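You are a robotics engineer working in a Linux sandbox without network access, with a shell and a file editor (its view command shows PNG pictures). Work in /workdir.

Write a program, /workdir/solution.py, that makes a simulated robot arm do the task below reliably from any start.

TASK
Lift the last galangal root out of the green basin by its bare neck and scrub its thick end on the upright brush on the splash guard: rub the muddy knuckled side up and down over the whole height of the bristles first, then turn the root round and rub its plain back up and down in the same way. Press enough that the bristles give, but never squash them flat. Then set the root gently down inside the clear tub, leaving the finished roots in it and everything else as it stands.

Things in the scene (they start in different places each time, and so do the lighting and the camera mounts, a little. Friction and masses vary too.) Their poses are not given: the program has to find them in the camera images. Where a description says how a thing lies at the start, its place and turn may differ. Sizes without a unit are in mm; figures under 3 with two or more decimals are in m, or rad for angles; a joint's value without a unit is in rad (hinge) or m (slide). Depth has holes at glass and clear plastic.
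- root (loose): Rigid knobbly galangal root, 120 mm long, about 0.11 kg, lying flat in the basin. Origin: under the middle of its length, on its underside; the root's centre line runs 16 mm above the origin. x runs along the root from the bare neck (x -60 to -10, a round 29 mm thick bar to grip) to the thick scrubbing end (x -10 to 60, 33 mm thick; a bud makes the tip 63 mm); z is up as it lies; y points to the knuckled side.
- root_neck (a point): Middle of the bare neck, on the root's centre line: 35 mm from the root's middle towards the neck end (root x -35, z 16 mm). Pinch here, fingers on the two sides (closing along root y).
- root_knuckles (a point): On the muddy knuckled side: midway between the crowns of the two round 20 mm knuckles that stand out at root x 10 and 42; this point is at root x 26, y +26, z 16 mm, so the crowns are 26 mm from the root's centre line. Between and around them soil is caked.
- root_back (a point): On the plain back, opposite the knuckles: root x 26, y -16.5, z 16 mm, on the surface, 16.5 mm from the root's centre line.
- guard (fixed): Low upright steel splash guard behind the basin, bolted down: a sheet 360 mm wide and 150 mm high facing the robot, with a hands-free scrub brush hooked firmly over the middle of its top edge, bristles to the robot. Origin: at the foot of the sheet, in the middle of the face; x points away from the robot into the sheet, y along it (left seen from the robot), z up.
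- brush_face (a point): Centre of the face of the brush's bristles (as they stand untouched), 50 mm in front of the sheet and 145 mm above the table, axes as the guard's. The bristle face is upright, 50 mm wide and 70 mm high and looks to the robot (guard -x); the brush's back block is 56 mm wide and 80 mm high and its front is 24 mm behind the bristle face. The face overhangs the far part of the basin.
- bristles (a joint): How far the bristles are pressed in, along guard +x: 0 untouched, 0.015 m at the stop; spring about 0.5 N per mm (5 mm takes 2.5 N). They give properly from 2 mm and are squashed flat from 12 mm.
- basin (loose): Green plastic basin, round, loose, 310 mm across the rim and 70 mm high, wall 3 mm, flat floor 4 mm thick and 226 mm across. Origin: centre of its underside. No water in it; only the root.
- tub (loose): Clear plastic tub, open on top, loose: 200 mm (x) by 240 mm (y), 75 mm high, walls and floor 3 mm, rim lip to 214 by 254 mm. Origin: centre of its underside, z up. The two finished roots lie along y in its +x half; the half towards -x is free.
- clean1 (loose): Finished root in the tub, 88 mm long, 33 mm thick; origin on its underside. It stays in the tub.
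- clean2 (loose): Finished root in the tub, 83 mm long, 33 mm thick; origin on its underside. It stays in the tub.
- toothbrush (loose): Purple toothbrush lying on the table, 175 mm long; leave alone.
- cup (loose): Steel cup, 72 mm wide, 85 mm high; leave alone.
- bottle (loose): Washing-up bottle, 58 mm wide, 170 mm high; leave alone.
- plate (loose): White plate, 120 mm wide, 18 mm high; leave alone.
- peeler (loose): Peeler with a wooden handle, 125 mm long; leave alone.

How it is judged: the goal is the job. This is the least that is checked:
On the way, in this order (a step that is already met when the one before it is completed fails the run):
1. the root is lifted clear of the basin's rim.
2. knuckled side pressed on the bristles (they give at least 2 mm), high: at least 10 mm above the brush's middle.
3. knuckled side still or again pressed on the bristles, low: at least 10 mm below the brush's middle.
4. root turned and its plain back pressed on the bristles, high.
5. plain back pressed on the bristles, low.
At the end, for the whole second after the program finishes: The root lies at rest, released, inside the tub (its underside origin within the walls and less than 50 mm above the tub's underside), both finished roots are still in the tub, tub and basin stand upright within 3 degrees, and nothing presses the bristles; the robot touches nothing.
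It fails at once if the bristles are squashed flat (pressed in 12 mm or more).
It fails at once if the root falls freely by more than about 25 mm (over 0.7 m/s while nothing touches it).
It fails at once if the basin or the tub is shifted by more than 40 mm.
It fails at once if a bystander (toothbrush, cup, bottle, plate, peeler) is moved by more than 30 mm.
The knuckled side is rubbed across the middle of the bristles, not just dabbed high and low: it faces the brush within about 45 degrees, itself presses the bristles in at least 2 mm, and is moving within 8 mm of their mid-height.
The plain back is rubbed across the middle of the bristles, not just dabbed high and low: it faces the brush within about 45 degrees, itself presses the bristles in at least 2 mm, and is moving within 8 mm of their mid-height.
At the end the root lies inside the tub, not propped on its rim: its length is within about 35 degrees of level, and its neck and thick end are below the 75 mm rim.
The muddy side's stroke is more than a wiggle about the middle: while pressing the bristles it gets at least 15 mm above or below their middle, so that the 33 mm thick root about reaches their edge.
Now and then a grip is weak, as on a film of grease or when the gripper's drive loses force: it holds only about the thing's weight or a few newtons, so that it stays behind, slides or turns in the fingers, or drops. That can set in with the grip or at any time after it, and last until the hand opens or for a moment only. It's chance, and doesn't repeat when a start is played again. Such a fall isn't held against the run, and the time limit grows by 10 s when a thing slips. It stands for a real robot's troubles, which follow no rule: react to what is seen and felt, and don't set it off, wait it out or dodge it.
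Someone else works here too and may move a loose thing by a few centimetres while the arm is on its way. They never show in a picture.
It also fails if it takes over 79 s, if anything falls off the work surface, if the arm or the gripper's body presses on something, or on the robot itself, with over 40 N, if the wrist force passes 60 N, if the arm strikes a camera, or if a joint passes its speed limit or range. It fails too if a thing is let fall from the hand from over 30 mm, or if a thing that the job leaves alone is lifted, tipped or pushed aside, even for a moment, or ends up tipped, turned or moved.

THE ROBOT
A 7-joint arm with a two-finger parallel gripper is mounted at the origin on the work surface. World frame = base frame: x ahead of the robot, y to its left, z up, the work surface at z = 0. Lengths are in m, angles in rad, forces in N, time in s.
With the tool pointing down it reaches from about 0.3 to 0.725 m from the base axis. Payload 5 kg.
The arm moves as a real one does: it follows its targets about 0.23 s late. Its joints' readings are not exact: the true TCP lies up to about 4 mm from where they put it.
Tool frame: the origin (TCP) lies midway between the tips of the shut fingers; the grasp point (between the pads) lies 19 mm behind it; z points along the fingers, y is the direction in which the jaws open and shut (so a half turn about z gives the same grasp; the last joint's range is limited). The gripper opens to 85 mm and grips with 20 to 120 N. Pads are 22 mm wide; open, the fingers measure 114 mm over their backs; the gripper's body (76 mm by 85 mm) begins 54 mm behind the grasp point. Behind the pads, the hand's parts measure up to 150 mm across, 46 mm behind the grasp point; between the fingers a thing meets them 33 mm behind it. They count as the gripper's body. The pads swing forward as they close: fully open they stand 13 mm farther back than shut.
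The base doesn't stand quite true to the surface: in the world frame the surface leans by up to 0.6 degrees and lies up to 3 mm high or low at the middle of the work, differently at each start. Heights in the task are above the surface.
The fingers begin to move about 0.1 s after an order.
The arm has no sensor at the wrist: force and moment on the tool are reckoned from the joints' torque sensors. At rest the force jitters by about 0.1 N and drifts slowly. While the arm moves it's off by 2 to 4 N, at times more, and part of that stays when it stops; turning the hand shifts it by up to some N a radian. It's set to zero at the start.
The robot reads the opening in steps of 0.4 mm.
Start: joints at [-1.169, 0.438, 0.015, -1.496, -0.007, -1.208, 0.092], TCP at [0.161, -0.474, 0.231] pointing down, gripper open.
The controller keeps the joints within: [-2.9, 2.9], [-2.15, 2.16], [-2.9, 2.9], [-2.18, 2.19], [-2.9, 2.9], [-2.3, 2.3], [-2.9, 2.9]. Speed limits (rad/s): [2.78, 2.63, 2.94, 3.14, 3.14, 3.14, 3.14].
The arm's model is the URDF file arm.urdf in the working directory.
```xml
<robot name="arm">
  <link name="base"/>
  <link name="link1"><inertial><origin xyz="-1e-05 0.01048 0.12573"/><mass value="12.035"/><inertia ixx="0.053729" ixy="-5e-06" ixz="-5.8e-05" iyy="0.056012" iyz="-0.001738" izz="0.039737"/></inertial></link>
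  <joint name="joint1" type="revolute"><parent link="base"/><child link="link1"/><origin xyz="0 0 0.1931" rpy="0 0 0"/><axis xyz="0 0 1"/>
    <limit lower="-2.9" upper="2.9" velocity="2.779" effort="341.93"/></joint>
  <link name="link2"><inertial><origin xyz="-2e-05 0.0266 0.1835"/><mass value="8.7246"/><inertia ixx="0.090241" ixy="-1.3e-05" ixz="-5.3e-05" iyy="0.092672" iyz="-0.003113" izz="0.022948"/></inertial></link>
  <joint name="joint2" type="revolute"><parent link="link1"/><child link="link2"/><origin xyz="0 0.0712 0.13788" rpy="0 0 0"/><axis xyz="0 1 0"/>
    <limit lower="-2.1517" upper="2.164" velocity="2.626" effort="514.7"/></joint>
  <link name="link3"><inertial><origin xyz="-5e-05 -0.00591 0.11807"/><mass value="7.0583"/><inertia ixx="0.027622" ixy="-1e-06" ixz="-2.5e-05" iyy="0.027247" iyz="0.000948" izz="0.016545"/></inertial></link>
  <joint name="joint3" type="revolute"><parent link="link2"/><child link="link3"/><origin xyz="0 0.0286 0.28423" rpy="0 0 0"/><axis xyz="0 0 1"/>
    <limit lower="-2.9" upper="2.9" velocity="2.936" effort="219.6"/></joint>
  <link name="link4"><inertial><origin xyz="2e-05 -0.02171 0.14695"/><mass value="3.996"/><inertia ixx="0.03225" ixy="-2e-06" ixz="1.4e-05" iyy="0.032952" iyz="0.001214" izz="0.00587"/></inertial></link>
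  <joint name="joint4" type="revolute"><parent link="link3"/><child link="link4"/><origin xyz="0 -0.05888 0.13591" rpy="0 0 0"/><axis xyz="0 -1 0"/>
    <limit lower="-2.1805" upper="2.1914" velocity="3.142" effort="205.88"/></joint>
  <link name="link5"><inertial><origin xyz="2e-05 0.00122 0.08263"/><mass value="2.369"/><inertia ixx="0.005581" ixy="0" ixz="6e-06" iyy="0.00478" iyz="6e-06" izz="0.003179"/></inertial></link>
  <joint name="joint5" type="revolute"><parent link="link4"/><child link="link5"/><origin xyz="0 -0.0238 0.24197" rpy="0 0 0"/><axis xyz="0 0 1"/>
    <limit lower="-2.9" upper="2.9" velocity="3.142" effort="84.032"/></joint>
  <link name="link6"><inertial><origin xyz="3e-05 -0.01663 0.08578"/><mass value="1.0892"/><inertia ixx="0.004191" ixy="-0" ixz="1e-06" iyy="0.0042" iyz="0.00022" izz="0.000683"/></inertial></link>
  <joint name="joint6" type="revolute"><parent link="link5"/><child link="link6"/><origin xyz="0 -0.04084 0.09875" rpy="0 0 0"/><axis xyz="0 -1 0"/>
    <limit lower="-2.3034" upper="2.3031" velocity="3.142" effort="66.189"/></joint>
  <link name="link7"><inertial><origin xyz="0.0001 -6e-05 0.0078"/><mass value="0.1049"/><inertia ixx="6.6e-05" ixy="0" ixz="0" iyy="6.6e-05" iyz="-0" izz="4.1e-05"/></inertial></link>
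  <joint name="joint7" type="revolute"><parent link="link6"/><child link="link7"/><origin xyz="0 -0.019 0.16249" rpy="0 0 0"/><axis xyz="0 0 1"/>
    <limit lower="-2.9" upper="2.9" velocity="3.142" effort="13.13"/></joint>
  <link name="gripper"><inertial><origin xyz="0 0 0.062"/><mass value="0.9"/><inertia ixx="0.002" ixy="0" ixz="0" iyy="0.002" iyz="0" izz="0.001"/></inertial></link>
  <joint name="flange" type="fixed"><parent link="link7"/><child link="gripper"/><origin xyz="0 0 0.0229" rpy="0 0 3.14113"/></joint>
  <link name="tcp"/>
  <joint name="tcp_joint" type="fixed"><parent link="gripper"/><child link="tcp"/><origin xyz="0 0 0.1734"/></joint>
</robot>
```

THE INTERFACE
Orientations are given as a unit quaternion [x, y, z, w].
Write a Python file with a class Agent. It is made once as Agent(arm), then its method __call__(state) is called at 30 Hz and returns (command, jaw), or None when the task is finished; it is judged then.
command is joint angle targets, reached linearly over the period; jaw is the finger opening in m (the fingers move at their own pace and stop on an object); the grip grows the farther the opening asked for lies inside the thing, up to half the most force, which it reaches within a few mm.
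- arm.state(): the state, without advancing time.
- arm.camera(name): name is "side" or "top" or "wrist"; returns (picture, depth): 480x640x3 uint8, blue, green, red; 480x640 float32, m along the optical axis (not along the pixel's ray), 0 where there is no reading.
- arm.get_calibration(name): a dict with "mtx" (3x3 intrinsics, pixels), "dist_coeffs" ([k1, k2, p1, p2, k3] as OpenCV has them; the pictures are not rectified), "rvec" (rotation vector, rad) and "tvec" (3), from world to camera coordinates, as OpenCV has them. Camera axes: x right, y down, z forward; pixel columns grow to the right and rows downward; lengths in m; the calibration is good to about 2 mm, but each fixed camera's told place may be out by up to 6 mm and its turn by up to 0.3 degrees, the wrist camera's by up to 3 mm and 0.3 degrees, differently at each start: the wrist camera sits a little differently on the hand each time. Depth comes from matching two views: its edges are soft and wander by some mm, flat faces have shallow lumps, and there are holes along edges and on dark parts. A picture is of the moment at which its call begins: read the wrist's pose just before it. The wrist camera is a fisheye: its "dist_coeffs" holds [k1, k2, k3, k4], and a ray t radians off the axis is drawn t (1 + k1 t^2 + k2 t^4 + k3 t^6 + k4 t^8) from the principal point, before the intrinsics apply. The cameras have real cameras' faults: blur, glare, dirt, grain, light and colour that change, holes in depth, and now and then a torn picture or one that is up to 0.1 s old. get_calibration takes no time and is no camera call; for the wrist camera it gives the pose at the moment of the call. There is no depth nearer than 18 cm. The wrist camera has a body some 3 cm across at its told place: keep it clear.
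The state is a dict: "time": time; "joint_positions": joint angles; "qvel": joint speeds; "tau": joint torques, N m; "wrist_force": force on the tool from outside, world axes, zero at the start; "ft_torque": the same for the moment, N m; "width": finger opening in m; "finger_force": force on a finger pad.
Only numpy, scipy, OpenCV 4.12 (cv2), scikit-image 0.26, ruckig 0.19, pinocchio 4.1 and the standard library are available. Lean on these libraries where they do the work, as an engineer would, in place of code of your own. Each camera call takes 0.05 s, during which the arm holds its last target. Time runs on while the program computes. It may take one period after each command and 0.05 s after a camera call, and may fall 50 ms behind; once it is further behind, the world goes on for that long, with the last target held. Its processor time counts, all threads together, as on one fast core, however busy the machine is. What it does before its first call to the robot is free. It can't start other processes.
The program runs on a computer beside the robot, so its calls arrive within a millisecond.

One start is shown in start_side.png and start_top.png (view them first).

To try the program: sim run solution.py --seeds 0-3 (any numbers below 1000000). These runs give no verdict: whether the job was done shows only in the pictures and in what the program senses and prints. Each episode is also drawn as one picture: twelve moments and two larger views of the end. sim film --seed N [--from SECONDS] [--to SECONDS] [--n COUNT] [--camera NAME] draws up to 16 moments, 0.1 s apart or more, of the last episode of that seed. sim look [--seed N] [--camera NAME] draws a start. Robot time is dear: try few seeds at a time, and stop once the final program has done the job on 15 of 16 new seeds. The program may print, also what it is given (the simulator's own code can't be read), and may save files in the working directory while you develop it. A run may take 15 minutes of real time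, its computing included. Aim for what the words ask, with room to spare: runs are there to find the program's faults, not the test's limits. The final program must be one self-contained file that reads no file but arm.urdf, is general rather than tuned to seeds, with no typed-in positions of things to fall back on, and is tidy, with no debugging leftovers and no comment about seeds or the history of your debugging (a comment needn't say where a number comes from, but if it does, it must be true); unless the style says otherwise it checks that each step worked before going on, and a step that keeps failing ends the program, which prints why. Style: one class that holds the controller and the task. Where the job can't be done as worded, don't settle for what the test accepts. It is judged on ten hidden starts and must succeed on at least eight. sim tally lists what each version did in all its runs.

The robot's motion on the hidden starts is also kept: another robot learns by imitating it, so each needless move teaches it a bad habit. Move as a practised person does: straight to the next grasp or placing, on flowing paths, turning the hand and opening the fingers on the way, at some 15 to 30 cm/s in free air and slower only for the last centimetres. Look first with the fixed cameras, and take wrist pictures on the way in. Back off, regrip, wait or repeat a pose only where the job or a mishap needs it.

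View /workdir/start_side.png

View /workdir/start_top.png

```bash
cd /workdir; ls -la; sim --help; sim run --help; sim look --help; sim film --help; nproc; which python python3; python3 -c "import cv2,pinocchio,ruckig,matplotlib"
```

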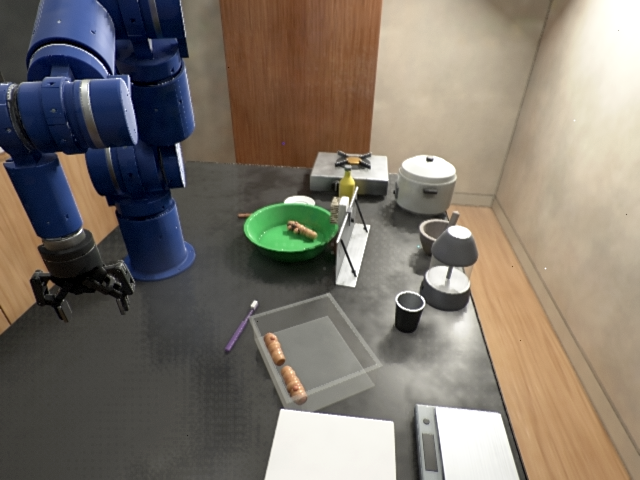

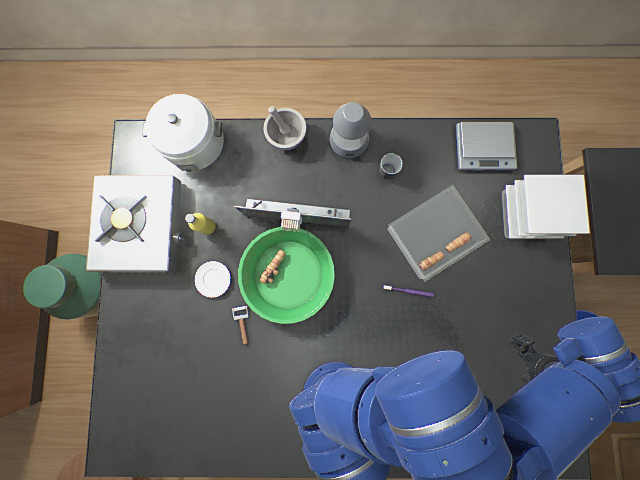

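```text
total 832
drwxr-xr-x  3 agent agent   4096 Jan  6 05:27 .
drwxr-xr-x 23 root  root    4096 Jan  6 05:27 ..
-rw-r--r--  1 agent agent   3484 Jan  1  1970 arm.urdf
drwxr-xr-x  2 agent agent   4096 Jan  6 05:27 pics
-rw-r--r--  1 agent agent 388438 Jan  1  1970 start_side.png
-rw-r--r--  1 agent agent 442390 Jan  1  1970 start_top.png
usage: sim [-h] {run,look,film,tally} ...

positional arguments:
  {run,look,film,tally}

options:
  -h, --help            show this help message and exit
usage: sim run [-h] [--seeds SEEDS] [--film] program

positional arguments:
  program

options:
  -h, --help     show this help message and exit
  --seeds SEEDS
  --film
usage: sim look [-h] [--seed SEED] [--camera CAMERA]

options:
  -h, --help       show this help message and exit
  --seed SEED
  --camera CAMERA
usage: sim film [-h] [--seed SEED] [--from START] [--to STOP] [--n N]
                [--camera CAMERA]

options:
  -h, --help       show this help message and exit
  --seed SEED
  --from START
  --to STOP
  --n N
  --camera CAMERA
4
/bin/python
/bin/python3
Traceback (most recent call last):
  File "<string>", line 1, in <module>
    import cv2,pinocchio,ruckig,matplotlib
ModuleNotFoundError: No module named 'matplotlib'
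```

```bash
cd /workdir; cat arm.urdf | head -50; ls pics; for s in 0 1 2 3; do sim look --seed $s; done; sim look --seed 0 --camera wrist; sim tally; ls pics
```

```text
<robot name="arm">
  <link name="base"/>
  <link name="link1"><inertial><origin xyz="-1e-05 0.01048 0.12573"/><mass value="12.035"/><inertia ixx="0.053729" ixy="-5e-06" ixz="-5.8e-05" iyy="0.056012" iyz="-0.001738" izz="0.039737"/></inertial></link>
  <joint name="joint1" type="revolute"><parent link="base"/><child link="link1"/><origin xyz="0 0 0.1931" rpy="0 0 0"/><axis xyz="0 0 1"/>
    <limit lower="-2.9" upper="2.9" velocity="2.779" effort="341.93"/></joint>
  <link name="link2"><inertial><origin xyz="-2e-05 0.0266 0.1835"/><mass value="8.7246"/><inertia ixx="0.090241" ixy="-1.3e-05" ixz="-5.3e-05" iyy="0.092672" iyz="-0.003113" izz="0.022948"/></inertial></link>
  <joint name="joint2" type="revolute"><parent link="link1"/><child link="link2"/><origin xyz="0 0.0712 0.13788" rpy="0 0 0"/><axis xyz="0 1 0"/>
    <limit lower="-2.1517" upper="2.164" velocity="2.626" effort="514.7"/></joint>
  <link name="link3"><inertial><origin xyz="-5e-05 -0.00591 0.11807"/><mass value="7.0583"/><inertia ixx="0.027622" ixy="-1e-06" ixz="-2.5e-05" iyy="0.027247" iyz="0.000948" izz="0.016545"/></inertial></link>
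  <joint name="joint3" type="revolute"><parent link="link2"/><child link="link3"/><origin xyz="0 0.0286 0.28423" rpy="0 0 0"/><axis xyz="0 0 1"/>
    <limit lower="-2.9" upper="2.9" velocity="2.936" effort="219.6"/></joint>
  <link name="link4"><inertial><origin xyz="2e-05 -0.02171 0.14695"/><mass value="3.996"/><inertia ixx="0.03225" ixy="-2e-06" ixz="1.4e-05" iyy="0.032952" iyz="0.001214" izz="0.00587"/></inertial></link>
  <joint name="joint4" type="revolute"><parent link="link3"/><child link="link4"/><origin xyz="0 -0.05888 0.13591" rpy="0 0 0"/><axis xyz="0 -1 0"/>
    <limit lower="-2.1805" upper="2.1914" velocity="3.142" effort="205.88"/></joint>
  <link name="link5"><inertial><origin xyz="2e-05 0.00122 0.08263"/><mass value="2.369"/><inertia ixx="0.005581" ixy="0" ixz="6e-06" iyy="0.00478" iyz="6e-06" izz="0.003179"/></inertial></link>
  <joint name="joint5" type="revolute"><parent link="link4"/><child link="link5"/><origin xyz="0 -0.0238 0.24197" rpy="0 0 0"/><axis xyz="0 0 1"/>
    <limit lower="-2.9" upper="2.9" velocity="3.142" effort="84.032"/></joint>
  <link name="link6"><inertial><origin xyz="3e-05 -0.01663 0.08578"/><mass value="1.0892"/><inertia ixx="0.004191" ixy="-0" ixz="1e-06" iyy="0.0042" iyz="0.00022" izz="0.000683"/></inertial></link>
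  <joint name="joint6" type="revolute"><parent link="link5"/><child link="link6"/><origin xyz="0 -0.04084 0.09875" rpy="0 0 0"/><axis xyz="0 -1 0"/>
    <limit lower="-2.3034" upper="2.3031" velocity="3.142" effort="66.189"/></joint>
  <link name="link7"><inertial><origin xyz="0.0001 -6e-05 0.0078"/><mass value="0.1049"/><inertia ixx="6.6e-05" ixy="0" ixz="0" iyy="6.6e-05" iyz="-0" izz="4.1e-05"/></inertial></link>
  <joint name="joint7" type="revolute"><parent link="link6"/><child link="link7"/><origin xyz="0 -0.019 0.16249" rpy="0 0 0"/><axis xyz="0 0 1"/>
    <limit lower="-2.9" upper="2.9" velocity="3.142" effort="13.13"/></joint>
  <link name="gripper"><inertial><origin xyz="0 0 0.062"/><mass value="0.9"/><inertia ixx="0.002" ixy="0" ixz="0" iyy="0.002" iyz="0" izz="0.001"/></inertial></link>
  <joint name="flange" type="fixed"><parent link="link7"/><child link="gripper"/><origin xyz="0 0 0.0229" rpy="0 0 3.14113"/></joint>
  <link name="tcp"/>
  <joint name="tcp_joint" type="fixed"><parent link="gripper"/><child link="tcp"/><origin xyz="0 0 0.1734"/></joint>
</robot>picture: /workdir/pics/look_1.png
picture: /workdir/pics/look_2.png
picture: /workdir/pics/look_3.png
picture: /workdir/pics/look_4.png
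picture: /workdir/pics/look_5.png
no runs yet
look_1.png
look_2.png
look_3.png
look_4.png
look_5.png
```

View /workdir/pics/look_1.png

View /workdir/pics/look_2.png

View /workdir/pics/look_5.png

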